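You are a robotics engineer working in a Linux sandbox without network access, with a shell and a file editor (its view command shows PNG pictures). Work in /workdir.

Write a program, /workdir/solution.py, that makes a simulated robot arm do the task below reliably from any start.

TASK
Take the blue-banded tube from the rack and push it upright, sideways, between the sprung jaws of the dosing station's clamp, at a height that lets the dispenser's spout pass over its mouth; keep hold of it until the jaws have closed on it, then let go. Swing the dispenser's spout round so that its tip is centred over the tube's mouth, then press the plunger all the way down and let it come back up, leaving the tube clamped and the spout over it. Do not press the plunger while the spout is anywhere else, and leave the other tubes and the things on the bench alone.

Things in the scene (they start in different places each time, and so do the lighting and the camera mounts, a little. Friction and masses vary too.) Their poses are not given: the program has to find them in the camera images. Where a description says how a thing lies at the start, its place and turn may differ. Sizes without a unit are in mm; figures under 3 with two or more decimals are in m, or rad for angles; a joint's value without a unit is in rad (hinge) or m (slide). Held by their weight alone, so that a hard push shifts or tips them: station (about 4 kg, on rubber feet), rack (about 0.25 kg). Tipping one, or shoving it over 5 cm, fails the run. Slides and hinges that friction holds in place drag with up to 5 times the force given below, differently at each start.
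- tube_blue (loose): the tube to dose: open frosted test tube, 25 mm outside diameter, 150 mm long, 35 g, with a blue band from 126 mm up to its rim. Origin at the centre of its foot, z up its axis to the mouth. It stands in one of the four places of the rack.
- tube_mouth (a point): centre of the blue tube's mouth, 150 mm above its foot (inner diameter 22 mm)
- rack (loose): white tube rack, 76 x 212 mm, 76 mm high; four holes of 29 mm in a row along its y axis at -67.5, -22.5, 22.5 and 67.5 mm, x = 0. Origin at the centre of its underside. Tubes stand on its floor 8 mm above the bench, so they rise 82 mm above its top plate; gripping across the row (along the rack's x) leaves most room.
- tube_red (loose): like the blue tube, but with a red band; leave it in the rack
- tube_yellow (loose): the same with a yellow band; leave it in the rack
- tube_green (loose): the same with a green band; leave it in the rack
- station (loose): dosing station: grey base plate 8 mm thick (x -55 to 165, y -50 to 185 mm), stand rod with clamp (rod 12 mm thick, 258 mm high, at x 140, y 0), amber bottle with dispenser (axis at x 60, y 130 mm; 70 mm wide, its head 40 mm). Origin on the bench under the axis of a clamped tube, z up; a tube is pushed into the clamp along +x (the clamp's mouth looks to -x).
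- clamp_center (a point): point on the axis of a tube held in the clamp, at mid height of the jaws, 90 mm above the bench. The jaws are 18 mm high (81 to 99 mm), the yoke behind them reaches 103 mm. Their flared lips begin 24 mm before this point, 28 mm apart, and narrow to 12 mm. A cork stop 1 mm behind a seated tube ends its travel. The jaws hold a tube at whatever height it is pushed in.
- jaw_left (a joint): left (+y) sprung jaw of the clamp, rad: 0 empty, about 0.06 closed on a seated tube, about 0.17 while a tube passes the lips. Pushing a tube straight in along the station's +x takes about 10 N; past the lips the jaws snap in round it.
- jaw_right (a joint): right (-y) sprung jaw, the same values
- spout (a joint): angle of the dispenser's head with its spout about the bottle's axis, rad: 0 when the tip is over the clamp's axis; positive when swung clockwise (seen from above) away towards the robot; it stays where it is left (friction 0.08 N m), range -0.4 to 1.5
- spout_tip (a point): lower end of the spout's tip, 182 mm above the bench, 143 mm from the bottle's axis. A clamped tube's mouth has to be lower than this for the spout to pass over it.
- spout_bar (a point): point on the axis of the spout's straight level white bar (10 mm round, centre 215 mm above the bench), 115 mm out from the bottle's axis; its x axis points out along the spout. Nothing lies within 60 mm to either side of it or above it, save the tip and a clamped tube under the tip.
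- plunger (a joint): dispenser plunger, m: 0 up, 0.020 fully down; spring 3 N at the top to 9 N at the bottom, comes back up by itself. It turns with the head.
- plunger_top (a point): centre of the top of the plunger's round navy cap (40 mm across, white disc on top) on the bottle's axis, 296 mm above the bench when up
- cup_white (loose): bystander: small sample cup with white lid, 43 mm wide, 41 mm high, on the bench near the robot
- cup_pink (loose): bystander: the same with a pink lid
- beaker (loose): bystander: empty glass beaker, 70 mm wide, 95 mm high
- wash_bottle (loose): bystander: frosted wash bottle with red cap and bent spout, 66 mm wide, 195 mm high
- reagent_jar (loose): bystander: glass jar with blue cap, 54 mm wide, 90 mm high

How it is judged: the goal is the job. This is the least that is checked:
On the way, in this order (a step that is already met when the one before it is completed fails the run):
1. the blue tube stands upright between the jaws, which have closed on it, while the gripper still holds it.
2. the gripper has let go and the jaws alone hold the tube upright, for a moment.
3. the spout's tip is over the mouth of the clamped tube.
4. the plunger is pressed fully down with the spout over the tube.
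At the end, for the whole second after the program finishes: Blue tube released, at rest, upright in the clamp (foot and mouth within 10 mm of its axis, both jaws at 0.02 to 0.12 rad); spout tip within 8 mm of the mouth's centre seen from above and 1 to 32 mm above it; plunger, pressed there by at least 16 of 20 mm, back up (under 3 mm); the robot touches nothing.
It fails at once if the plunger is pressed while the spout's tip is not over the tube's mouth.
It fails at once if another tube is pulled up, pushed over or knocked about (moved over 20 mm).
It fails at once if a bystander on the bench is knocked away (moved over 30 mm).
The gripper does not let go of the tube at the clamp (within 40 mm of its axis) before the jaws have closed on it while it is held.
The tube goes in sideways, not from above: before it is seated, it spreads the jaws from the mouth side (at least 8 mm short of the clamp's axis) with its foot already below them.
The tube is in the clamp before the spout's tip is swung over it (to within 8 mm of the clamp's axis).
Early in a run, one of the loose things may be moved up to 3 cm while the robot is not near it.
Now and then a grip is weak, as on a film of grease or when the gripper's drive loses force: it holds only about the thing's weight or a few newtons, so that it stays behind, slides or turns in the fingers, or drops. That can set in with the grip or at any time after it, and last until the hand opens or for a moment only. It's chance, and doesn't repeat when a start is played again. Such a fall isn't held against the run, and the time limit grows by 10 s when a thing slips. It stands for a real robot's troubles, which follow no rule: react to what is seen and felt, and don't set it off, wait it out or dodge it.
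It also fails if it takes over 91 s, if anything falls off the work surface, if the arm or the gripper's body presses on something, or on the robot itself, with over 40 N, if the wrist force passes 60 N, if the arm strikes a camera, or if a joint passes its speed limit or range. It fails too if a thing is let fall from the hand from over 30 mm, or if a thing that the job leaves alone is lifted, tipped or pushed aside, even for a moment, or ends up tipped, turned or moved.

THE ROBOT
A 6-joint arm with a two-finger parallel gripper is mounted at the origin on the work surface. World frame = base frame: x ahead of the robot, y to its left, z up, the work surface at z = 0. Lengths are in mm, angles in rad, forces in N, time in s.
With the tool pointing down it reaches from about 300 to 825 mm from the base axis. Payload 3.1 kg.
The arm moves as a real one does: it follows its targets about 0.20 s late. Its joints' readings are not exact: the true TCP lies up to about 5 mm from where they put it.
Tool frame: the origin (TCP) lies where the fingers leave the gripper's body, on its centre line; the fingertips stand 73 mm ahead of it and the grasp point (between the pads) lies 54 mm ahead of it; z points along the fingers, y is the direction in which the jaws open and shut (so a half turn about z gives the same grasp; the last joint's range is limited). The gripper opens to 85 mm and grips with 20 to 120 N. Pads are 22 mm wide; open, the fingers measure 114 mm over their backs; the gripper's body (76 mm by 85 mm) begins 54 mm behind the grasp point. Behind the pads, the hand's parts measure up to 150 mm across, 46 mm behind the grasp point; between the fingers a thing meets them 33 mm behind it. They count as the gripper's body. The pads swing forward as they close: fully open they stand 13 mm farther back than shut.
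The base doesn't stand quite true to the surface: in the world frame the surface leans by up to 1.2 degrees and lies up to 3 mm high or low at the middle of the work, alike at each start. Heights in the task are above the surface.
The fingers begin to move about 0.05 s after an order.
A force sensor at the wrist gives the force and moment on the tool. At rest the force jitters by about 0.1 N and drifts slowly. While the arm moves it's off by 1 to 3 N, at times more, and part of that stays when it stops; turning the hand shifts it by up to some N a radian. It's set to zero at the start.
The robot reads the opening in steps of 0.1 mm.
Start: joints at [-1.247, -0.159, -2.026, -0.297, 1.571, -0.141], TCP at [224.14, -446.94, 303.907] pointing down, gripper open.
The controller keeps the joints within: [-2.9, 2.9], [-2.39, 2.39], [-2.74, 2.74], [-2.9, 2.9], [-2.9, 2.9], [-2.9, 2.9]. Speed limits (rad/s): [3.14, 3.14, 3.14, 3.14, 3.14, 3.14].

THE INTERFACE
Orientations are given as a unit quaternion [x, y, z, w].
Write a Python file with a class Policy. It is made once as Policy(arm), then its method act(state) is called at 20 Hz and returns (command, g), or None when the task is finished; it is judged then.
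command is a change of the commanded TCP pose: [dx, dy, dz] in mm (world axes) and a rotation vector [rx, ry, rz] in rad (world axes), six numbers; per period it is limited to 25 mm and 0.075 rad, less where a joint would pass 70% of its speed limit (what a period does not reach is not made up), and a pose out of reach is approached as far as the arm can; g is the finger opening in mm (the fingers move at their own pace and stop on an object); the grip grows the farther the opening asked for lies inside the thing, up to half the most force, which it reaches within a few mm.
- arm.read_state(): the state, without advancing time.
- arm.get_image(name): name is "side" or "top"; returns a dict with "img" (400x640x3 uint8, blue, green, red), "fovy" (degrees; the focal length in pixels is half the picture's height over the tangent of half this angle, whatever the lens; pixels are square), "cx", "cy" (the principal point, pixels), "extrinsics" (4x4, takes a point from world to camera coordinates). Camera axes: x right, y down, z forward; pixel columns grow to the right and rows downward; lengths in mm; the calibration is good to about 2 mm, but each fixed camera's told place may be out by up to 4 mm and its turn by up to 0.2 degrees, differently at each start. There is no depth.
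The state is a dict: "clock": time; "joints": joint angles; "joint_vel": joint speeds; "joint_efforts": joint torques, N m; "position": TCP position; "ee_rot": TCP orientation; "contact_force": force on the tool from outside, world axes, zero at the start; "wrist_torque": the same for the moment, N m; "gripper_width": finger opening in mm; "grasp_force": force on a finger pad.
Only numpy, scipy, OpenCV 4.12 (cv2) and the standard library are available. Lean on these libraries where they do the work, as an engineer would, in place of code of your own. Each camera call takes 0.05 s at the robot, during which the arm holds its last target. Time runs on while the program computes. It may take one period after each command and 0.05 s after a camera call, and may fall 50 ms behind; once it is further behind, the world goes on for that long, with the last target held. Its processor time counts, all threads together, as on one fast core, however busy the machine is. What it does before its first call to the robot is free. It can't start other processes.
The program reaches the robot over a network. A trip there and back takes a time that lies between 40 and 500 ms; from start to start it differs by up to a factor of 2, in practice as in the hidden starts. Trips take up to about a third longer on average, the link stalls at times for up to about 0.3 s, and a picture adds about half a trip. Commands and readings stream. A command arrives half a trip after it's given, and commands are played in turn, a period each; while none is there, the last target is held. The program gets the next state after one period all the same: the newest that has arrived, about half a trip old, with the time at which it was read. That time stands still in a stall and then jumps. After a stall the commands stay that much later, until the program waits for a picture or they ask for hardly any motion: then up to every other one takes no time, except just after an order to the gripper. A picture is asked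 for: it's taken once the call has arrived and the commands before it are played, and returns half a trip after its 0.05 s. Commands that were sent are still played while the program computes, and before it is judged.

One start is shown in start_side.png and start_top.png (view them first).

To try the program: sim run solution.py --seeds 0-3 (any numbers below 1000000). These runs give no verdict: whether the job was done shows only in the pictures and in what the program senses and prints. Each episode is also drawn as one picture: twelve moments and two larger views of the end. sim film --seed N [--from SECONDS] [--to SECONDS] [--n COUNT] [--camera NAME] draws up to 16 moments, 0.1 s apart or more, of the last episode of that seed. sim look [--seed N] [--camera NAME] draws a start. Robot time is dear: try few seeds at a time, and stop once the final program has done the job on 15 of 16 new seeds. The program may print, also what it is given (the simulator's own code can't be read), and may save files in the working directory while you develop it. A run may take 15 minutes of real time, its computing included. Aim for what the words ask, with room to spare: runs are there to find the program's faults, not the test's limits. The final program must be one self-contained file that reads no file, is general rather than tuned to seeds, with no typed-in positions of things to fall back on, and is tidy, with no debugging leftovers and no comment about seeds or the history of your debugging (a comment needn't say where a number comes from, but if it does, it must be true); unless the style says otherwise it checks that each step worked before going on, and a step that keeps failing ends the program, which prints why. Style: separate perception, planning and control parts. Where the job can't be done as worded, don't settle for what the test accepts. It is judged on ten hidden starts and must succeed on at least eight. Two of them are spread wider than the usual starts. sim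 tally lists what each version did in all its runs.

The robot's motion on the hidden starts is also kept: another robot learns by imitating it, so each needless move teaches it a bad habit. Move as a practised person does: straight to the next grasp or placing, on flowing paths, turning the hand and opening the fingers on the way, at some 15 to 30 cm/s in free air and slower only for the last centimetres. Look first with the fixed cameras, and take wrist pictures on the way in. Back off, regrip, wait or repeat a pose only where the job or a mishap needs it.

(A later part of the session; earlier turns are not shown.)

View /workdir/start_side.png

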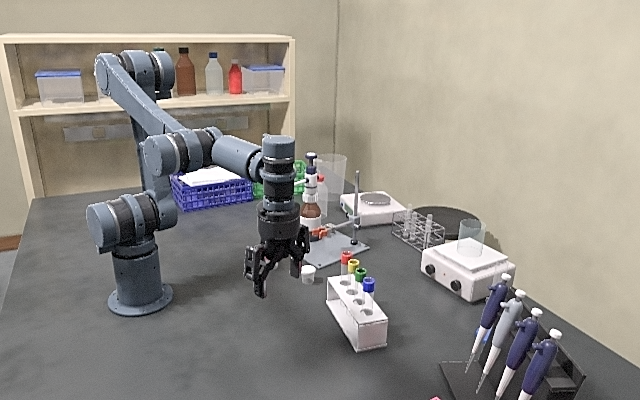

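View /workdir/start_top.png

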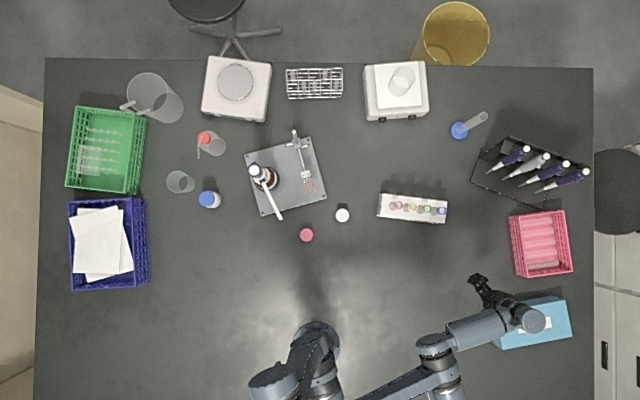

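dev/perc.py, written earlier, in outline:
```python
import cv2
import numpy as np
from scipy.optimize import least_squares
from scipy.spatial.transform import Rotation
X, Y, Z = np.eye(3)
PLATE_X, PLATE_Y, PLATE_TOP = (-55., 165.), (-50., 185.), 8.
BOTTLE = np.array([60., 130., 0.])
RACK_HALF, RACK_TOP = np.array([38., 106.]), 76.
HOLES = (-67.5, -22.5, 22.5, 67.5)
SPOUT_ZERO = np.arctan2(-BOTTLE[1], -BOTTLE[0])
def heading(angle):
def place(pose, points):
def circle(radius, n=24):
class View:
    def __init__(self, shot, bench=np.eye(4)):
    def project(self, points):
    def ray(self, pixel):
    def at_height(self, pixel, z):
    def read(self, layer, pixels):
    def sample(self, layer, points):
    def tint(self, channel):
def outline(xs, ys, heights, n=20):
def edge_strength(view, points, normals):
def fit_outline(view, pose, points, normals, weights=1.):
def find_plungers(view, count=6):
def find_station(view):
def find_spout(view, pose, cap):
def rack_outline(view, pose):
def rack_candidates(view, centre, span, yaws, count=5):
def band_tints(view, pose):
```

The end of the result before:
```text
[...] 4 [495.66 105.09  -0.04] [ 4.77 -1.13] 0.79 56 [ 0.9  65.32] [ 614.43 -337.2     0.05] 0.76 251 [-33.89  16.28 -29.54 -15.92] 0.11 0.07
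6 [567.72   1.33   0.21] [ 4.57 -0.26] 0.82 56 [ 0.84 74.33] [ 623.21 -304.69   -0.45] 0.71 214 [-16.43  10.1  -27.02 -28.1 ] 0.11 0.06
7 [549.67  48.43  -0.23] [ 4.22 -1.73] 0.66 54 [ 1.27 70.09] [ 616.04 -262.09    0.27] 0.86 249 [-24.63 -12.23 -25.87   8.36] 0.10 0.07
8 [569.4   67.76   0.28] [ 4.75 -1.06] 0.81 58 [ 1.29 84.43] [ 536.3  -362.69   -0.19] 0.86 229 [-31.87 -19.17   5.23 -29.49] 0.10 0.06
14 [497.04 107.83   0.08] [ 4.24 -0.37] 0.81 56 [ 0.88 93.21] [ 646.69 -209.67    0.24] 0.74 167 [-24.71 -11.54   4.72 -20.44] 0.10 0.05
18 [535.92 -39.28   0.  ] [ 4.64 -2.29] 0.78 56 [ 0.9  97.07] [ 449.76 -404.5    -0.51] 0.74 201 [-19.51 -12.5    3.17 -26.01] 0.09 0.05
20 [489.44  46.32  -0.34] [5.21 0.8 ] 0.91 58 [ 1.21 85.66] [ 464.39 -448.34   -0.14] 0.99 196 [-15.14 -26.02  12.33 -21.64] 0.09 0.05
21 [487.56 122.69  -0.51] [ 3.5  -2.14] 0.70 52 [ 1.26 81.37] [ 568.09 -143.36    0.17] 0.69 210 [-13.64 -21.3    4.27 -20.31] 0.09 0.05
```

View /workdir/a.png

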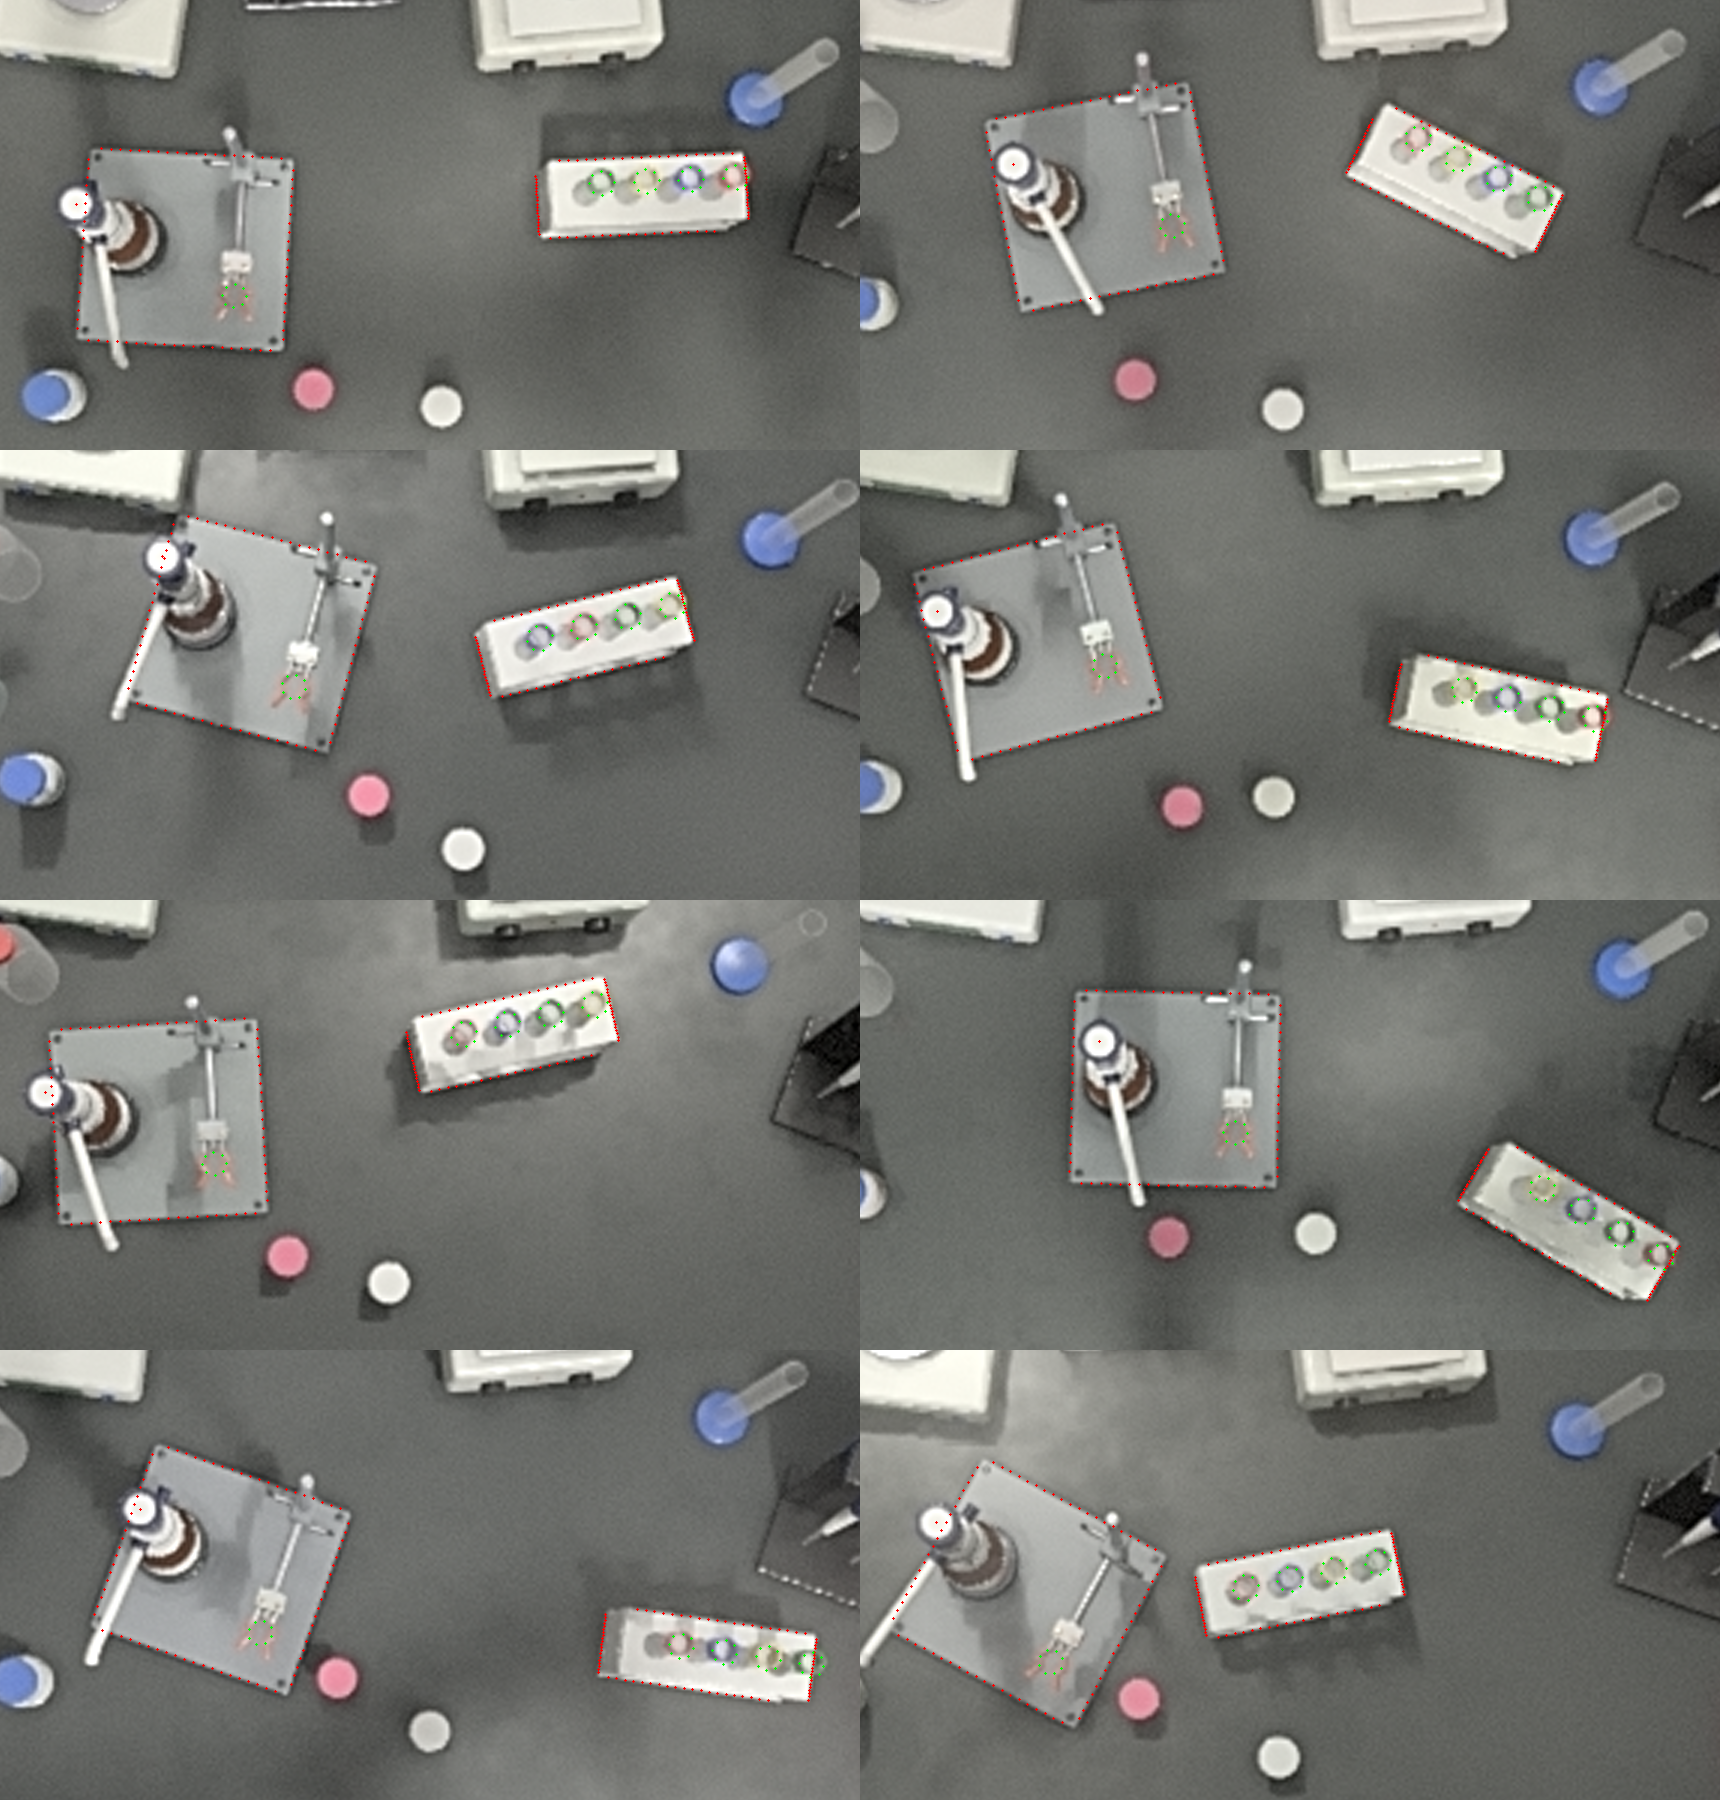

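```bash
cd /workdir; cat > dev/t2.py <<'E'
import sys,pickle,time; sys.path.insert(0,'dev')
from perc import *
np.set_printoptions(precision=2,suppress=True,linewidth=200)
log,pics=pickle.load(open('data/kin.pkl','rb'))
d=pickle.load(open('data/s0.pkl','rb'))
pics=[(d['top'],d['side'],d['st'])]+pics
rows=[[],[]]
for t,s,st in pics:
    R=Rotation.from_quat(st['ee_rot']);p=st['position']
    for k,sh in enumerate((t,s)):
        v=View(sh);K=5
        c=v.project(p+R.apply([0,0,-100])).astype(int); o=c-([38,60] if k else [38,45])
        im=cv2.resize(cv2.getRectSubPix(sh['img'],(77,121 if k else 91),tuple(map(float,c))),None,fx=K,fy=K,interpolation=cv2.INTER_CUBIC)
        im=(255*(im/255)**.7).astype(np.uint8)
        def dr(P,c=(0,0,255)):
            for u in v.project(p+R.apply(P)): cv2.circle(im,tuple(np.round((u-o+.5)*K-.5).astype(int)),1,c,-1)
        dr(np.arange(-260,81,20)[:,None]*Z);dr(circle(33)-215*Z,(0,255,0));w=st['gripper_width']/2
        dr([[x,y,73] for x in(-11,11) for y in (-w,w)],(0,255,255));dr(circle(38)-70*Z,(255,255,0))
        rows[k].append(im)
cv2.imwrite('a.png',np.vstack([np.hstack(r) for r in rows]))
E
python3 dev/t2.py
```

View /workdir/a.png

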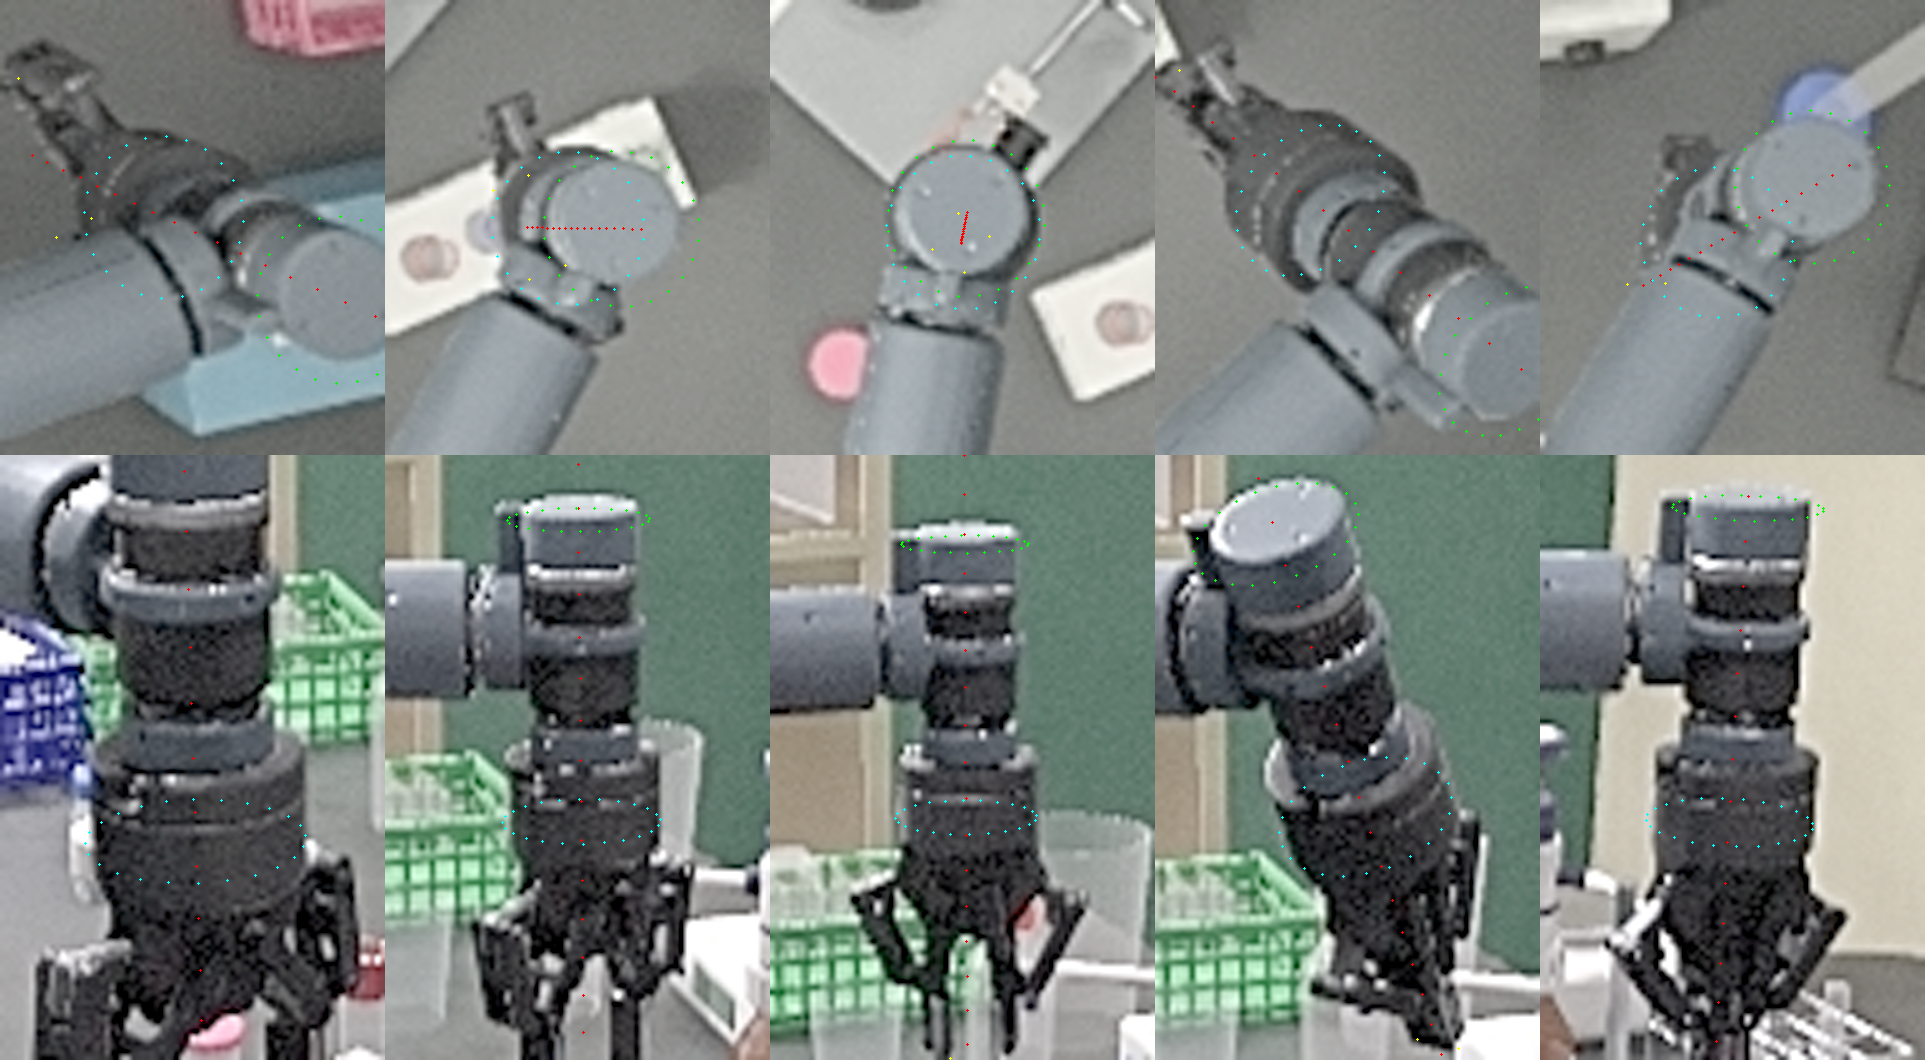

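```bash
cd /workdir; cat > dev/t3.py <<'E'
import sys,pickle,time; sys.path.insert(0,'dev')
from perc import *
np.set_printoptions(precision=2,suppress=True,linewidth=200)
B=np.eye(4);B[:3,:3]=Rotation.from_rotvec([.004,.0155,0]).as_matrix();B[:3,3]=np.array([520,-80,0])-B[:3,:3]@[520,-80,0]
def cap(v,p,R,h,r):
    c=p+R.apply([0,0,-h]);away=c-v.eye
    n=circle(1,48);link=-c[:2]/np.linalg.norm(c[:2])
    n=n[(n[:,:2]@link<.5)&(n[:,:2]@away[:2]>-60)]
    g=np.arange(-12,12.1,.5);o=np.stack([*np.meshgrid(g,g,indexing='ij'),np.zeros((len(g),)*2)],-1).reshape(-1,1,3)
    t=v.bgr[...,0]-v.bgr[...,2]
    f=lambda L:v.sample(L,c+o+n*(r-2))-v.sample(L,c+o+n*(r+2))
    s=(np.clip(f(t),-15,15)+.5*np.minimum(abs(f(v.grey)),30)).mean(1);i=s.argmax()
    return o[i,0,:2],s[i]
res=[]
for s in [0,1,2,3,4,6,7,8,14,18,20,21]:
    d=pickle.load(open(f'data/s{s}.pkl','rb'));v=View(d['top'],B);w=View(d['side'],B)
    pose,cp,sup,sc=find_station(v);rp,rs,c=find_rack(v);y=HOLES[band_tints(v,rp).argmax()]
    P=place(rp,[0,y,146.]);u=w.project(P);g=np.stack(np.meshgrid(np.arange(-10,11),np.arange(-12,13)),-1)+np.round(u)
    t=w.read(w.tint(0),g);m=np.clip(t-t.max()*.4,0,t.max()*.2);e=((g*m[...,None]).sum((0,1))/m.sum()-u)*np.linalg.norm(P-w.eye)/w.focal
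    st=d['st'];R=Rotation.from_quat(st['ee_rot'])
    o,sc=cap(View(d['top']),st['position'],R,221,27)
    print(s,(cp-place(pose,BOTTLE))[:2],'band err',e,t.max().round(),(m>0).sum(),'cap',o,round(sc,1));res.append(np.r_[(cp-place(pose,BOTTLE))[:2],e,o])
print(np.mean(res,0),np.median(res,0),np.std(res,0))
log,pics=pickle.load(open('data/kin.pkl','rb'))
for t,s,st in pics:
    print([ (r,)+cap(View(t),st['position'],Rotation.from_quat(st['ee_rot']),221,r) for r in (26,27,28,29)])
E
python3 dev/t3.py
```

```text
0 [ 0.27 -0.82] band err [-4.06  6.77] 88.0 110 cap [-12.   -4.5] 13.6
1 [ 0.21 -1.67] band err [6.18 9.15] 85.0 141 cap [11.   4.5] 9.6
2 [-0.57 -0.19] band err [-4.28 -2.51] 67.0 78 cap [-12.   -3.5] 11.8
3 [-0.05  0.41] band err [-0.21 -1.24] 62.0 84 cap [-12.   -6.5] 12.6
4 [ 0.16 -0.07] band err [1.03 3.54] 128.0 108 cap [ 7.5 -1. ] 10.4
6 [0.03 0.93] band err [-1.18 -4.51] 57.0 80 cap [-10.  -6.] 15.3
7 [-0.41 -0.36] band err [-3.95 -0.5 ] 55.0 115 cap [-1.   1.5] 6.6
8 [ 0.27 -0.08] band err [1.76 5.16] 136.0 115 cap [-10.   -6.5] 14.1
14 [-0.15  0.73] band err [4.06 4.78] 55.0 104 cap [-12.   -1.5] 14.8
18 [ 0.04 -0.97] band err [ 2.57 -2.66] 66.0 98 cap [-12.    0.5] 11.3
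20 [0.83 2.03] band err [-0.42  1.89] 149.0 137 cap [-12.  -8.] 15.1
21 [-0.8 -0.8] band err [-0.15  7.48] 37.0 95 cap [-7.  0.] 14.9
[-0.01 -0.07  0.11  2.28 -6.79 -2.58] [  0.04  -0.13  -0.18   2.72 -11.    -2.5 ] [0.41 0.95 3.13 4.32 7.84 3.68]
[(26, array([5., 3.]), np.float32(20.170124)), (27, array([4.5, 4.5]), np.float32(20.067545)), (28, array([3.5, 5.5]), np.float32(20.014936)), (29, array([3. , 6.5]), np.float32(19.746939))]
[(26, array([5. , 2.5]), np.float32(21.584492)), (27, array([4., 3.]), np.float32(21.706757)), (28, array([2.5, 3. ]), np.float32(21.563852)), (29, array([2., 2.]), np.float32(21.324615))]
[(26, array([9. , 8.5]), np.float32(13.396314)), (27, array([9. , 9.5]), np.float32(13.156209)), (28, array([ 9.5, 10.5]), np.float32(12.634479)), (29, array([ 9., 12.]), np.float32(12.148731))]
[(26, array([12. ,  0.5]), np.float32(12.836756)), (27, array([12. ,  1.5]), np.float32(13.59518)), (28, array([12.,  2.]), np.float32(14.243322)), (29, array([12. ,  2.5]), np.float32(14.726397))]
```

```bash
cd /workdir; python3 - <<'E'
import cv2,numpy as np,pickle
for s in (0,4):
  g=cv2.GaussianBlur(pickle.load(open(f'data/s{s}.pkl','rb'))['top']['img'].astype(np.float32),(0,0),1).mean(2)
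  xs=np.arange(50,590,2); ys=[]
  for x in xs:
    d=-np.gradient(g[35:85,x]); ys.append(35+d.argmax())
  print(np.array(ys)[::9])
  yy=np.arange(75,400,15);print([20+int((-np.gradient(g[y-3:y+4,20:62].mean(0))).argmax()) for y in yy])
E
cat > solution.py <<'E'
"""Clamp the blue tube in the dosing station, swing the spout over it and dose once.

Perception fits the known shapes of the things to the camera pictures, planning turns the poses
into paths for the hand, control follows them and does the moves that need the force sensor, and
Job runs the steps and checks each. Lengths are in mm; all poses are in the bench frame (z = 0 on
the bench), and the hand's position is that of its grasp point.
"""
import cv2
import numpy as np
from scipy.optimize import least_squares
from scipy.spatial.transform import Rotation

cv2.setNumThreads(1)
X, Y, Z = np.eye(3)
DT = 0.05

# Tube and rack.
TUBE_LENGTH, TUBE_WIDTH, BAND_LENGTH = 150., 25., 24.
RACK_X, RACK_Y, RACK_FLOOR, RACK_TOP = (-38., 38.), (-106., 106.), 8., 76.
HOLES = (-67.5, -22.5, 22.5, 67.5)
RACK_RIM = RACK_FLOOR + TUBE_LENGTH

# Station, in its own frame.
PLATE_X, PLATE_Y, PLATE_TOP = (-55., 165.), (-50., 185.), 8.
BOTTLE = np.array([60., 130., 0.])
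SPOUT_ZERO = np.arctan2(-BOTTLE[1], -BOTTLE[0])
YOKE_TOP, TIP_HEIGHT, BAR_HEIGHT, PLUNGER_TOP = 103., 182., 215., 296.
BAR_RADIUS, TIP_RADIUS, STROKE = 115., 143., 20.

# Hand: grasp point ahead of the TCP, fingertips ahead of that, wrist's end cap behind it.
GRASP_POINT, FINGERTIPS = 54., 19.
WRIST_CAP_BACK, WRIST_CAP_RADIUS = 275., 27.

# Lean (a rotation vector) and a point of the bench in the robot's frame, measured with the cameras.
BENCH_LEAN, BENCH_POINT = (0.004, 0.0155, 0.), np.array([520., -80., -2.])
BENCH = np.eye(4)
BENCH[:3, :3] = Rotation.from_rotvec(BENCH_LEAN).as_matrix()
BENCH[:3, 3] = BENCH_POINT - BENCH[:3, :3] @ (BENCH_POINT * [1, 1, 0])


class Failure(Exception):
    """A step that cannot be completed."""


def heading(angle):
    angle = np.asarray(angle, float)
    return np.stack([np.cos(angle), np.sin(angle), np.zeros_like(angle)], -1)


def bearing(vector):
    return np.arctan2(vector[1], vector[0])


def wrap(angle):
    return (angle + np.pi) % (2 * np.pi) - np.pi


def place(pose, points):
    """Points given in the frame of a thing standing at pose (x, y, yaw), in the bench frame."""
    c, s = np.cos(pose[2]), np.sin(pose[2])
    return np.asarray(points, float) @ np.array([[c, s, 0], [-s, c, 0], [0, 0, 1]]) + [pose[0], pose[1], 0]


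def at_level(point, z):
    return np.array([point[0], point[1], z])


def circle(radius, count=24):
    return radius * heading(np.arange(count) * 2 * np.pi / count)


def square_grid(span, step):
    ticks = np.arange(-span, span + step / 2, step)
    return np.stack([*np.meshgrid(ticks, ticks, indexing="ij"), np.zeros((len(ticks),) * 2)], -1)


# ---------------------------------------------------------------- perception

class View:
    """A picture with its camera's geometry."""

    def __init__(self, shot):
        self.bgr = shot["img"].astype(np.float32)
        self.grey = cv2.GaussianBlur(cv2.transform(self.bgr, np.full((1, 3), 1 / 3)), (0, 0), 0.6)
        self.focal = len(self.grey) / 2 / np.tan(np.radians(shot["fovy"]) / 2)
        self.centre = np.array([shot["cx"], shot["cy"]])
        to_camera = np.asarray(shot["extrinsics"]) @ BENCH
        self.axes = to_camera[:3, :3]
        self.eye = -self.axes.T @ to_camera[:3, 3]

    def project(self, points):
        p = (np.asarray(points, float) - self.eye) @ self.axes.T
        return self.centre + self.focal * p[..., :2] / p[..., 2:]

    def at_height(self, pixel, z):
        uv = (np.asarray(pixel, float) - self.centre) / self.focal
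        ray = np.concatenate([uv, np.ones_like(uv[..., :1])], -1) @ self.axes
        return self.eye + ray * (z - self.eye[2]) / ray[..., 2:]

    def across(self, point):
        """The level direction that runs to the right in the picture at a point."""
        return heading(bearing(point - self.eye) - np.pi / 2)

    @staticmethod
    def read(layer, pixels):
        p = np.asarray(pixels, np.float32)
        values = cv2.remap(layer, p.reshape(-1, p.shape[-2], 2), None, cv2.INTER_LINEAR,
                           borderMode=cv2.BORDER_REPLICATE)
        return values.reshape(p.shape[:-1] + layer.shape[2:])

    def sample(self, layer, points):
        return self.read(layer, self.project(points))

    def tint(self, channel):
        """How far one colour channel stands above the other two."""
        planes = list(cv2.split(self.bgr))
        own = planes.pop(channel)
        return own - np.maximum(*planes)


def box_outline(xs, ys, heights, count=20):
    """Points and outward normals along a rectangle whose four sides each have their own height."""
    t = np.linspace(0.06, 0.94, count)[:, None]
    corners = np.array([[xs[0], ys[0], 0], [xs[1], ys[0], 0], [xs[1], ys[1], 0], [xs[0], ys[1], 0]])
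    sides = [corners[i] * (1 - t) + corners[(i + 1) % 4] * t + heights[i] * Z for i in range(4)]
    return np.vstack(sides), np.repeat([-Y, X, Y, -X], count, 0)


def plate_outline():
    return box_outline(PLATE_X, PLATE_Y, [PLATE_TOP] * 4)


def rack_outline(view, pose):
    """The rack's silhouette: its foot on the sides that face the camera, its top on the others."""
    x, y, _ = place((0, 0, -pose[2]), view.eye - at_level(pose, 0))
    facing = [y < RACK_Y[0], x > RACK_X[1], y > RACK_Y[1], x < RACK_X[0]]
    return box_outline(RACK_X, RACK_Y, np.where(facing, 0, RACK_TOP))


def edge_drop(view, points, normals):
    return view.sample(view.grey, points - 3.5 * normals) - view.sample(view.grey, points + 3.5 * normals)


def fit_outline(view, pose, points, normals):
    """Refine the pose of a bright outline; also gives the share of it that lies on an edge."""
    pose = np.array(pose, float)
    for reach in (9., 5., 5.):
        steps = np.arange(-reach, reach + 0.1, 0.5)
        p, n = place(pose, points), place((0, 0, pose[2]), normals)
        drop = edge_drop(view, p[:, None] + steps[:, None] * n[:, None], n[:, None])
        best = drop.argmax(1)
        seen = (drop.max(1) > 10) & (best > 0) & (best < len(steps) - 1)
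        if seen.sum() < 10:
            return pose, 0.
        # Unknowns: shift, turn, and how much the bright shape blooms in the picture.
        lever = np.cross(p - at_level(pose, 0), n)[:, 2] / 100
        jacobian, gap = np.c_[n[:, :2], lever, np.ones(len(n))][seen], steps[best][seen]
        fit = least_squares(lambda d: np.r_[jacobian @ d - gap, 0.1 * d[:3], d[3] - 0.8],
                            np.zeros(4), loss="cauchy", f_scale=1.5, ftol=1e-3)
        pose += fit.x[:3] / [1, 1, 100]
    return pose, np.sum(abs(fit.fun[:-4]) < 2) / len(points)


def track_outline(view, pose, points, normals):
    """Find a partly hidden outline again that may have been shifted and turned a little."""
    shifts = square_grid(36, 4).reshape(-1, 1, 3)
    middle = points.mean(0) * [1, 1, 0]
    centre = place(pose, middle)
    best = (-1, pose)
    for yaw in pose[2] + np.radians([0, -4, 4, -8, 8, -12, 12]):
        p = place((*centre[:2], yaw), points[::2] - middle)
        score = np.clip(edge_drop(view, p + shifts, place((0, 0, yaw), normals[::2])), 0, 35).mean(1)
        if score.max() > best[0]:
            origin = centre + shifts[score.argmax(), 0] - place((0, 0, yaw), middle)
            best = score.max(), (*origin[:2], yaw)
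    return fit_outline(view, best[1], points, normals)


def find_plungers(view, count=4):
    """The likeliest places of the plunger's cap, a white disc in a navy ring, with their scores."""
    radius = np.hypot(*np.mgrid[-10:11, -10:11]) * (view.eye[2] - PLUNGER_TOP) / view.focal
    disc, ring = radius < 11, (radius > 16) & (radius < 20)

    def mean(layer, mask):
        return cv2.filter2D(layer, -1, (mask / mask.sum()).astype(np.float32))

    rim = mean(view.grey, ring)
    spread = np.sqrt(np.maximum(mean(view.grey ** 2, ring) - rim ** 2, 0))
    score = mean(view.grey, disc) - rim - spread + 3 * np.minimum(mean(view.tint(0), ring), 15)
    rows, cols = np.nonzero(score == cv2.dilate(score, np.ones((11, 11))))
    order = np.argsort(-score[rows, cols])[:count]
    return [(view.at_height((cols[i], rows[i]), PLUNGER_TOP), score[rows[i], cols[i]]) for i in order]


def find_station(view):
    """Turn the plate and the orange jaws about each likely plunger, then refine the best match."""
    points, normals = plate_outline()
    jaws = np.array([[x, y, 97.] for x in (-20, -10, 0, 8) for y in (-12, 12)])
    orange = cv2.GaussianBlur(view.tint(2), (0, 0), 1.5)
    yaws = np.radians(np.arange(-110, 110, 2))
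    edge, out, jaw = (np.stack([place((0, 0, yaw), p) for yaw in yaws])
                      for p in (points[::2] - BOTTLE, normals[::2], jaws - BOTTLE))
    matches = []
    for cap, cap_score in find_plungers(view):
        axis = at_level(cap, 0)
        drop = np.max([edge_drop(view, axis + edge + k * out, out) for k in (-3, 3)], 0)
        score = np.clip(drop, 0, 30).mean(1) + np.clip(view.sample(orange, axis + jaw), 0, 15).mean(1)
        yaw = yaws[score.argmax()]
        matches.append((score.max() + cap_score / 10, *(axis - place((0, 0, yaw), BOTTLE))[:2], yaw))
    pose, support = fit_outline(view, max(matches)[1:], points, normals)
    return pose if support > 0.4 else None


def find_spout(view, station):
    """The spout's angle, from the white bar seen from above; None if the bar is hidden."""
    angles = np.arange(-0.5, 1.65, 0.005)
    along = heading(station[2] + SPOUT_ZERO - angles)[:, None]
    bar = place(station, BOTTLE + BAR_HEIGHT * Z) + np.linspace(55, 130, 16)[:, None] * along
    left, mid_left, mid_right, right = (view.sample(view.grey, bar + k * np.cross(Z, along))
                                        for k in (10, 2.5, -2.5, -10))
    score = ((mid_left + mid_right) / 2 - np.maximum(left, right)).mean(1)
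    if score.max() < 20:
        return None
    peak = (abs(angles - angles[score.argmax()]) < 0.06) * np.maximum(score - score.max() / 2, 0)
    return np.average(angles, weights=peak)


def find_rack(view):
    """Search the middle of the picture for the rack's bright top, then refine its outline."""
    cell, span = 4., 600.
    grid = square_grid(span, cell)
    centre = view.at_height(view.centre, RACK_TOP)
    flat = view.sample(view.grey, grid + centre)
    matches = []
    for yaw in np.radians(np.arange(-90, 90, 6)):
        turn = cv2.getRotationMatrix2D((span / cell,) * 2, -np.degrees(yaw), 1)
        turned = cv2.warpAffine(flat, turn, flat.shape)
        sides, ends = cv2.blur(turned, (51, 4)), cv2.blur(turned, (4, 17))
        drops = [np.roll(sides, 7 * s, 0) - np.roll(sides, 13 * s, 0) for s in (1, -1)]
        drops += [np.roll(ends, 24 * s, 1) - np.roll(ends, 31 * s, 1) for s in (1, -1)]
        score = np.min(drops, 0) + np.mean(drops, 0)
        peak = np.unravel_index(score.argmax(), score.shape)
        matches.append((score[peak], *place((*centre[:2], yaw), grid[peak])[:2], yaw))
    pose = max(matches)[1:]
    for _ in range(2):
        pose, support = fit_outline(view, pose, *rack_outline(view, pose))
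    return pose if support > 0.4 else None


def find_blue_hole(view, rack):
    """The rack's hole that holds the blue tube, or None."""
    blue = view.tint(0)
    band = np.vstack([circle(12) + (RACK_RIM - depth) * Z for depth in (2, 10, 18)])
    tints = np.array([view.sample(blue, place(rack, band + y * Y)).mean() for y in HOLES])
    second, first = np.sort(tints)[-2:]
    return HOLES[tints.argmax()] if first > second + 7 and first > -4 else None


def find_wrist(view, expected):
    """How far the wrist's round end cap lies from where the joints put it, or None."""
    colour = np.median(view.sample(view.bgr, expected + circle(10)), 0)
    unlike = np.linalg.norm(view.bgr - colour.astype(np.float32), axis=2)
    # Only the rim that is turned away from the camera and from the arm shows against other things.
    out = circle(1, 48)
    out = out[(out @ heading(bearing(expected)) > -0.5) & (out @ (expected - view.eye) > -60)]
    shifts = square_grid(14, 0.5).reshape(-1, 1, 3)
    inside, outside = (np.minimum(view.sample(unlike, expected + shifts + (WRIST_CAP_RADIUS + k) * out), 45)
                       for k in (-2, 2))
    score = (outside - inside).mean(1)
    shift = shifts[score.argmax(), 0]
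    return shift if score.max() > 8 and abs(shift).max() < 13 else None


def find_band(view, expected, reach=(24, 30)):
    """Where an upright blue band shows near a point, taken at that point's distance; or None."""
    step = 1.5
    right = view.across(expected)
    side, up = np.meshgrid(*(np.arange(-r, r + 0.1, step) for r in reach))
    points = expected + side[..., None] * right + up[..., None] * Z
    blue = view.sample(view.tint(0), points)
    if blue.max() < 22:
        return None
    _, labels = cv2.connectedComponents((blue > 0.45 * blue.max()).astype(np.uint8))
    blob = labels == labels.flat[blue.argmax()]
    return points[blob].mean(0)


# ---------------------------------------------------------------- planning

FREE_SPEED, ACCELERATION, TURN_RATE = 270., 800., 1.25
GRIP_DEPTH = 22.      # the tube's rim stands this far behind the grasp point
CLAMPED_FOOT = 19.    # midway between touching the plate and touching the spout
STANDOFF = 42.        # clear of the clamp's lips, yet over the station's plate


def pointing_down(yaw):
    """The hand pointing down with its x axis at a bearing; its jaws close across that."""
    return Rotation.from_euler("z", yaw) * Rotation.from_euler("x", np.pi)


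def hand_height(foot):
    """Height of the grasp point for a height of the held tube's foot."""
    return foot + TUBE_LENGTH - GRIP_DEPTH


def rounded(points, radius):
    """Closely spaced points along a line through waypoints, with its corners rounded."""
    points = [p for i, p in enumerate(points) if i == 0 or np.linalg.norm(p - points[i - 1]) > 1e-3]
    line = [points[0]]
    t = np.linspace(0, 1, 24)[:, None]
    for i in range(1, len(points) - 1):
        ends = []
        for j in (i - 1, i + 1):
            leg = points[j] - points[i]
            share = 0.9 if j in (0, len(points) - 1) else 0.5
            ends.append(points[i] + leg * min(share, radius / np.linalg.norm(leg)))
        line.extend((1 - t) ** 2 * ends[0] + 2 * t * (1 - t) * points[i] + t ** 2 * ends[1])
    line = np.array(line + [points[-1]])
    run = np.r_[0, np.cumsum(np.linalg.norm(np.diff(line, axis=0), axis=1))]
    even = np.linspace(0, run[-1], max(int(run[-1]), 20))
    return np.stack([np.interp(even, run, line[:, k]) for k in range(3)], 1)


def timed(line, start, turn, speed=FREE_SPEED, margins=(0., 0.), slow_start=None, slow_end=None):
    """Poses, one per period, along a line while the hand turns by a rotation vector.

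    The hand does not turn within `margins` of the line's ends; slow_start and slow_end are
    (length, speed) of a careful first or last stretch.
    """
    step = max(np.linalg.norm(line[1] - line[0]), 1e-4)
    run = step * np.arange(len(line))
    u = np.clip((run - margins[0]) / max(run[-1] - sum(margins), 1e-3), 0, 1)
    turned = (u + u * u * (3 - 2 * u)) / 2
    bend = np.linalg.norm(np.gradient(np.gradient(line, step, axis=0), step, axis=0), axis=1)
    limit = np.minimum(speed, np.sqrt(1.5 * ACCELERATION / (bend + 1e-9)))
    limit = np.minimum(limit, TURN_RATE / (np.gradient(turned, step) * np.linalg.norm(turn) + 1e-9))
    for stretch, distance in ((slow_start, run), (slow_end, run[-1] - run)):
        if stretch:
            limit = np.where(distance < stretch[0], np.minimum(limit, stretch[1]), limit)
    limit[[0, -1]] = 0
    gain = 2 * ACCELERATION * run
    squared = np.minimum.accumulate(limit ** 2 - gain) + gain
    squared = np.minimum.accumulate((squared + gain)[::-1])[::-1] - gain
    pace = np.sqrt(np.maximum(squared, 1e-6))
    clock = np.r_[0, np.cumsum(2 * step / (pace[1:] + pace[:-1]))]
    ticks = np.linspace(0, clock[-1], int(np.ceil(clock[-1] / DT)) + 1)[1:]
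    positions = np.stack([np.interp(ticks, clock, line[:, k]) for k in range(3)], 1)
    return list(zip(positions, Rotation.from_rotvec(np.interp(ticks, clock, turned)[:, None] * turn) * start))


def carry_route(rack, hole, goal):
    """Waypoints straight up out of a hole, then clear of the other tubes to a goal."""
    start = place(rack, hole * Y)
    way = start + np.linspace(0, 1, 60)[:, None] * at_level(goal - start, 0)
    others = place(rack, [y * Y for y in HOLES if y != hole])
    distance = np.linalg.norm(way[:, None] - others, axis=2).min(1)
    crossing = np.nonzero(distance < TUBE_WIDTH + 16)[0]
    if len(crossing) == 0:
        return [at_level(start, hand_height(RACK_TOP + 62)), goal]
    high = hand_height(RACK_RIM + 24)
    return [at_level(start, high + 14), at_level(way[min(crossing[-1] + 6, 59)], high), goal]


def bar_point(station, angle):
    """The hand's place when its pads lie on both sides of the spout's bar."""
    local = BOTTLE + BAR_RADIUS * heading(SPOUT_ZERO - np.asarray(angle))
    return place(station, local + (BAR_HEIGHT + 7) * Z)


# ---------------------------------------------------------------- control

class Hand:
    """Streams poses to the arm. Methods that move are generators of (command, opening)."""

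    def __init__(self, arm, state):
        self.arm = arm
        self.to_world = Rotation.from_matrix(BENCH[:3, :3])
        self.shift = np.zeros(3)    # where the camera sees the hand, less where the joints put it
        self.zero = np.zeros(3)
        self.recent = []
        self.update(state)
        self.target, self.target_rot = self.position, self.rot
        self.opening = self.width

    def update(self, state):
        self.state = state
        self.rot = self.to_world.inv() * Rotation.from_quat(state["ee_rot"])
        tcp = self.to_world.inv().apply(state["position"] - BENCH[:3, 3])
        self.position = tcp + self.rot.apply(GRASP_POINT * Z) + self.shift
        self.recent = self.recent[-3:] + [self.to_world.inv().apply(state["contact_force"])]
        self.force = self.recent[-1] - self.zero
        self.width, self.grip = state["gripper_width"], state["grasp_force"]

    def tare(self):
        self.zero = np.mean(self.recent, 0)
        self.force = self.recent[-1] - self.zero

    def correct(self, shift):
        """Take a measured error of the hand's position into account, without moving."""
        self.shift = self.shift + shift
        self.position, self.target = self.position + shift, self.target + shift

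    def look(self, camera):
        view = View(self.arm.get_image(camera))
        self.update(self.arm.read_state())
        return view

    def step(self, position, rot=None):
        rot = self.target_rot if rot is None else rot
        tcp_move = position - self.target - (rot.apply(Z) - self.target_rot.apply(Z)) * GRASP_POINT
        turn = (rot * self.target_rot.inv()).as_rotvec()
        self.target, self.target_rot = position, rot
        yield np.r_[self.to_world.apply(tcp_move), self.to_world.apply(turn)], self.opening

    def hold(self, seconds, until=lambda: False):
        for _ in range(round(seconds / DT)):
            if until():
                return True
            yield from self.step(self.target)
        return until()

    def settle(self, speed=0.03):
        """Wait for the arm, which lags its targets, to come to rest."""
        yield from self.hold(0.15)
        yield from self.hold(1.5, lambda: abs(self.state["joint_vel"]).max() < speed
                             and np.linalg.norm(self.position - self.target) < 10)

    def follow(self, poses, stop=lambda: False):
        """Returns True if the move was cut short by `stop`."""
        for position, rot in poses:
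            if stop():
                return True
            yield from self.step(position, rot)
        return False

    def move(self, waypoints, rot=None, radius=40., stop=lambda: False, **pace):
        line = rounded([self.target, *waypoints], radius)
        turn = np.zeros(3) if rot is None else (rot * self.target_rot.inv()).as_rotvec()
        return (yield from self.follow(timed(line, self.target_rot, turn, **pace), stop))

    def wrist_angle(self, rot, position):
        """About where the last joint will stand when the hand has turned the short way to a pose."""
        turn = (rot * self.target_rot.inv()).as_rotvec()[2]
        return self.state["joints"][5] - turn + wrap(bearing(position) - bearing(self.target))


# ---------------------------------------------------------------- the job

class Job:
    def __init__(self, hand):
        self.hand = hand

    def note(self, *a):
        pass

    def run(self):
        self.survey()
        yield from self.pick()
        yield from self.carry()
        yield from self.insert()
        yield from self.swing()
        yield from self.dose()

    def survey(self):
        for _ in range(3):
            top = self.hand.look("top")
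            self.station, self.rack = find_station(top), find_rack(top)
            if self.station is not None and self.rack is not None:
                self.spout, self.hole = find_spout(top, self.station), find_blue_hole(top, self.rack)
                if self.spout is not None and self.hole is not None:
                    self.note('survey', self.station, self.rack, self.spout, self.hole)
                    return
        raise Failure("cannot find the station, its spout and the blue tube")

    def align(self, top):
        hand = self.hand
        shift = find_wrist(top, hand.position - hand.rot.apply(WRIST_CAP_BACK * Z))
        self.note('wrist', shift, hand.shift)
        if shift is not None:
            hand.correct(shift)

    def pick(self):
        hand = self.hand
        hand.opening = 50
        hover = place(self.rack, self.hole * Y + (RACK_RIM + FINGERTIPS + 22) * Z)
        yield from hand.move([hover], pointing_down(self.rack[2] - np.pi / 2))
        yield from hand.settle(0.06)
        side, top = hand.look("side"), hand.look("top")
        self.note('resync', hand.position - hand.target)
        hand.target, hand.target_rot = hand.position, hand.rot
        self.align(top)
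        rack, support = track_outline(top, self.rack, *rack_outline(top, self.rack))
        self.note('rack', rack - self.rack, support)
        if np.linalg.norm((rack - self.rack) * [1, 1, 100]) > 4:
            self.rack = rack
        tube = place(self.rack, self.hole * Y)
        band = find_band(side, at_level(tube, RACK_RIM - 12))
        self.side_error = band - at_level(tube, RACK_RIM - 12)
        self.note('side', self.side_error)
        hand.tare()
        yield from hand.move([at_level(tube, RACK_RIM + FINGERTIPS + 5), at_level(tube, hand_height(RACK_FLOOR))],
                             pointing_down(self.rack[2] - np.pi / 2), radius=15, speed=130, margins=(0, 20))
        yield from hand.settle(0.1)
        self.note('close')
        hand.opening = 10
        yield from hand.hold(1., lambda: hand.grip > 30)
        yield from hand.hold(.2)

    def carry(self):
        hand = self.hand
        self.note('carry')
        goal = place(self.station, [-STANDOFF, 0, hand_height(YOKE_TOP + 20)])
        yield from hand.move(carry_route(self.rack, self.hole, goal), pointing_down(self.station[2] - np.pi / 2),
                             margins=(80, 0), radius=30, slow_start=(10, 100))
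        yield from hand.settle(0.06)
        side, top = hand.look("side"), hand.look("top")
        self.align(top)
        station, support = track_outline(top, self.station, *plate_outline())
        self.note('station', station - self.station, support)
        if np.linalg.norm((station - self.station) * [1, 1, 100]) > 3:
            self.station = station
        expected = hand.position + (GRIP_DEPTH - 12) * Z + self.side_error
        band = find_band(side, expected)
        self.note('band', None if band is None else band - expected)

    def insert(self):
        hand = self.hand
        hand.tare()
        ahead, left = heading(self.station[2]), heading(self.station[2] + np.pi / 2)
        front = place(self.station, [-STANDOFF, 0, hand_height(CLAMPED_FOOT)])
        yield from hand.move([at_level(front, hand.target[2] - 10), front, front + 10 * ahead],
                             pointing_down(self.station[2] - np.pi / 2), radius=12, speed=180, margins=(0, 40))
        yield from hand.hold(.3)
        hand.tare()
        self.note('push')
        depth = lambda p: (p - front) @ ahead - STANDOFF
        for _ in range(150):
            d = depth(hand.target)
            if d > 6 or (depth(hand.position) > -4 and -hand.force @ ahead > 9):
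                break
            v = 25 if d < -6 else 5
            yield from hand.step(hand.target + DT * (v * ahead + np.clip(hand.force @ left, -6, 6) * .8 * left))
        self.note('relax')
        for _ in range(24):
            yield from hand.step(hand.target + DT * np.clip(hand.force, -6, 6) * [.6, .6, 0])
        self.note('seated', place((0, 0, -self.station[2]), hand.position - at_level(self.station, 0)))
        hand.look("side")
        hand.opening = 42
        yield from hand.hold(1., lambda: hand.width > 30)

    def swing(self):
        hand = self.hand
        self.note('tospout')
        bar = bar_point(self.station, self.spout)
        over = bar[2] + 42
        yaw = self.station[2] + SPOUT_ZERO - self.spout + np.pi
        yield from hand.move([at_level(hand.target, over), at_level(bar, over), bar], pointing_down(yaw),
                             radius=30, margins=(45, 25), slow_end=(20, 100))
        yield from hand.settle(0.2)
        hand.opening = 12
        yield from hand.hold(1., lambda: hand.width < 18)
        self.note('swing')
        end = -1 / BAR_RADIUS
        arc = bar_point(self.station, np.linspace(self.spout, end, 120))
        yield from hand.follow(timed(arc, hand.target_rot, (self.spout - end) * Z, speed=150, slow_end=(8, 40)))
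        yield from hand.settle()
        hand.look("side")
        hand.opening = 26
        yield from hand.hold(.15)

    def dose(self):
        hand = self.hand
        self.note('toplunger')
        top = place(self.station, BOTTLE + (PLUNGER_TOP + FINGERTIPS) * Z)
        yield from hand.move([at_level(hand.target, top[2] + 30), top + 30 * Z, top + 8 * Z], radius=45,
                             stop=lambda: hand.position[2] > 260 and setattr(hand, 'opening', 0))
        yield from hand.hold(.3)
        hand.tare()
        self.note('press')
        for _ in range(200):
            if hand.force[2] > 13:
                break
            v = 30 if hand.target[2] > top[2] - 12 else 5
            yield from hand.step(hand.target - v * DT * Z)
        yield from hand.hold(.3)
        self.note('up')
        yield from hand.move([top + 30 * Z], speed=100)
        yield from hand.settle()
        hand.look("side"), hand.look("top")


class Policy:
    def __init__(self, arm):
        self.arm = arm
        self.hand = self.steps = None

    def act(self, state):
        if self.hand is None:
            self.hand = Hand(self.arm, state)
            self.steps = Job(self.hand).run()
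        self.hand.update(state)
        try:
            return next(self.steps, None)
        except Failure as failure:
            print("Stopped:", failure)
            return None
E
cat > dev/tail.py <<'E'

import pickle, os, traceback
np.set_printoptions(precision=2, suppress=True, linewidth=200)
_L = dict(log=[], pics=[], notes=[])
def _note(self, *a):
    t = self.hand.state['clock']; _L['notes'].append((t, a)); print('%.2f' % t, *a)
Job.note = _note
_look = Hand.look
def _look2(self, cam):
    shot = self.arm.get_image(cam); self.update(self.arm.read_state())
    _L['pics'].append(dict(cam=cam, shot=shot, t=self.state['clock'], pos=self.position, rot=self.rot, shift=self.shift, width=self.width))
    return View(shot)
Hand.look = _look2
_P = Policy
class Policy(_P):
    def act(self, state):
        try: o = super().act(state)
        except Exception: print(traceback.format_exc()); o = None
        h = self.hand
        _L['log'].append(dict(st=state, target=h.target, pos=h.position, f=h.force, g=h.opening))
        if o is None or len(_L['log']) % 100 == 0:
            _L['job'] = {k: v for k, v in _J[0].__dict__.items() if isinstance(v, (np.ndarray, float))}
            pickle.dump(_L, open('/workdir/data/last_%d.pkl' % os.getpid(), 'wb'))
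        return o
_J = []
_ji = Job.__init__
def _ji2(self, h): _ji(self, h); _J.append(self)
Job.__init__ = _ji2
E
cat > dev/go.sh <<'E'
cd /workdir; cat solution.py dev/tail.py $EXTRA > dev/run.py
for s in "$@"; do rm -f data/last_*; sim run dev/run.py --seeds $s | grep -v '^1 run'; mv data/last_* data/r$s.pkl; done
E
cat > dev/show.py <<'E'
import sys,pickle; sys.path.insert(0,'.')
from solution import *
np.set_printoptions(precision=1,suppress=True,linewidth=200,formatter={'float':'{:6.1f}'.format})
L=pickle.load(open(f'data/r{sys.argv[1]}.pkl','rb'));a,b=map(float,sys.argv[2:4]);k=int(sys.argv[4]) if len(sys.argv)>4 else 1
s=L['job']['station'];rot=lambda p:place((0,0,-s[2]),p)
for l in L['log'][::k]:
    st=l['st']
    if a<=st['clock']<=b: print('%.2f'%st['clock'],rot(l['target']-at_level(s,0)),rot(l['pos']-at_level(s,0)),rot(l['f']),'%.1f %.1f %.0f'%(st['gripper_width'],st['grasp_force'],l['g']))
E
bash dev/go.sh 1
```

```text
[70 70 70 70 70 70 71 38 45 49 73 48 45 79 78 81 70 71 73 74 84 65 70 70
 59 70 70 69 70 70]
[40, 40, 40, 38, 38, 38, 37, 57, 61, 28, 25, 35, 24, 27, 27, 23, 25, 20, 20, 20, 22, 20]
[48 75 75 75 75 75 75 75 76 40 38 78 54 52 77 77 84 77 76 81 79 61 79 79
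 77 79 79 80 80 80]
[49, 48, 26, 58, 57, 56, 54, 53, 52, 51, 50, 49, 48, 47, 46, 45, 44, 42, 41, 40, 39, 38]
seed 1: ran (25.38 s, 0.12 s of it while the program computed)
  peaks (forces smoothed over 0.04 s; joint_speed as a share of its limit): {'wrist_N': 20.77, 'joint_speed': 0.44}
  printed:
    0.12 survey [494.01 130.86   0.08] [ 418.4  -221.69    0.14] 1.1019770936050015 -67.5
    2.24 resync [ 2.13 -2.27  5.15]
    2.24 wrist [-3.5 10.   0. ] [0. 0. 0.]
    2.24 rack [-0.09  1.4   0.01] 0.7125
    2.24 side [ 5.61 -2.99 -8.69]
    3.24 close
    3.79 carry
    7.09 wrist [-3.5 -6.5  0. ] [-3.5 10.   0. ]
    7.09 station [22.79 -9.55  0.  ] 0.7125
    7.09 band [ 7.09 -2.73  6.34]
    8.40 push
    10.80 relax
    12.00 seated [ -2.35  -3.21 144.37]
    12.36 tospout
    14.82 swing
    16.93 toplunger
    18.52 press
    22.57 up
seed 1 drawn, picture: /workdir/pics/film_15_1.png
```

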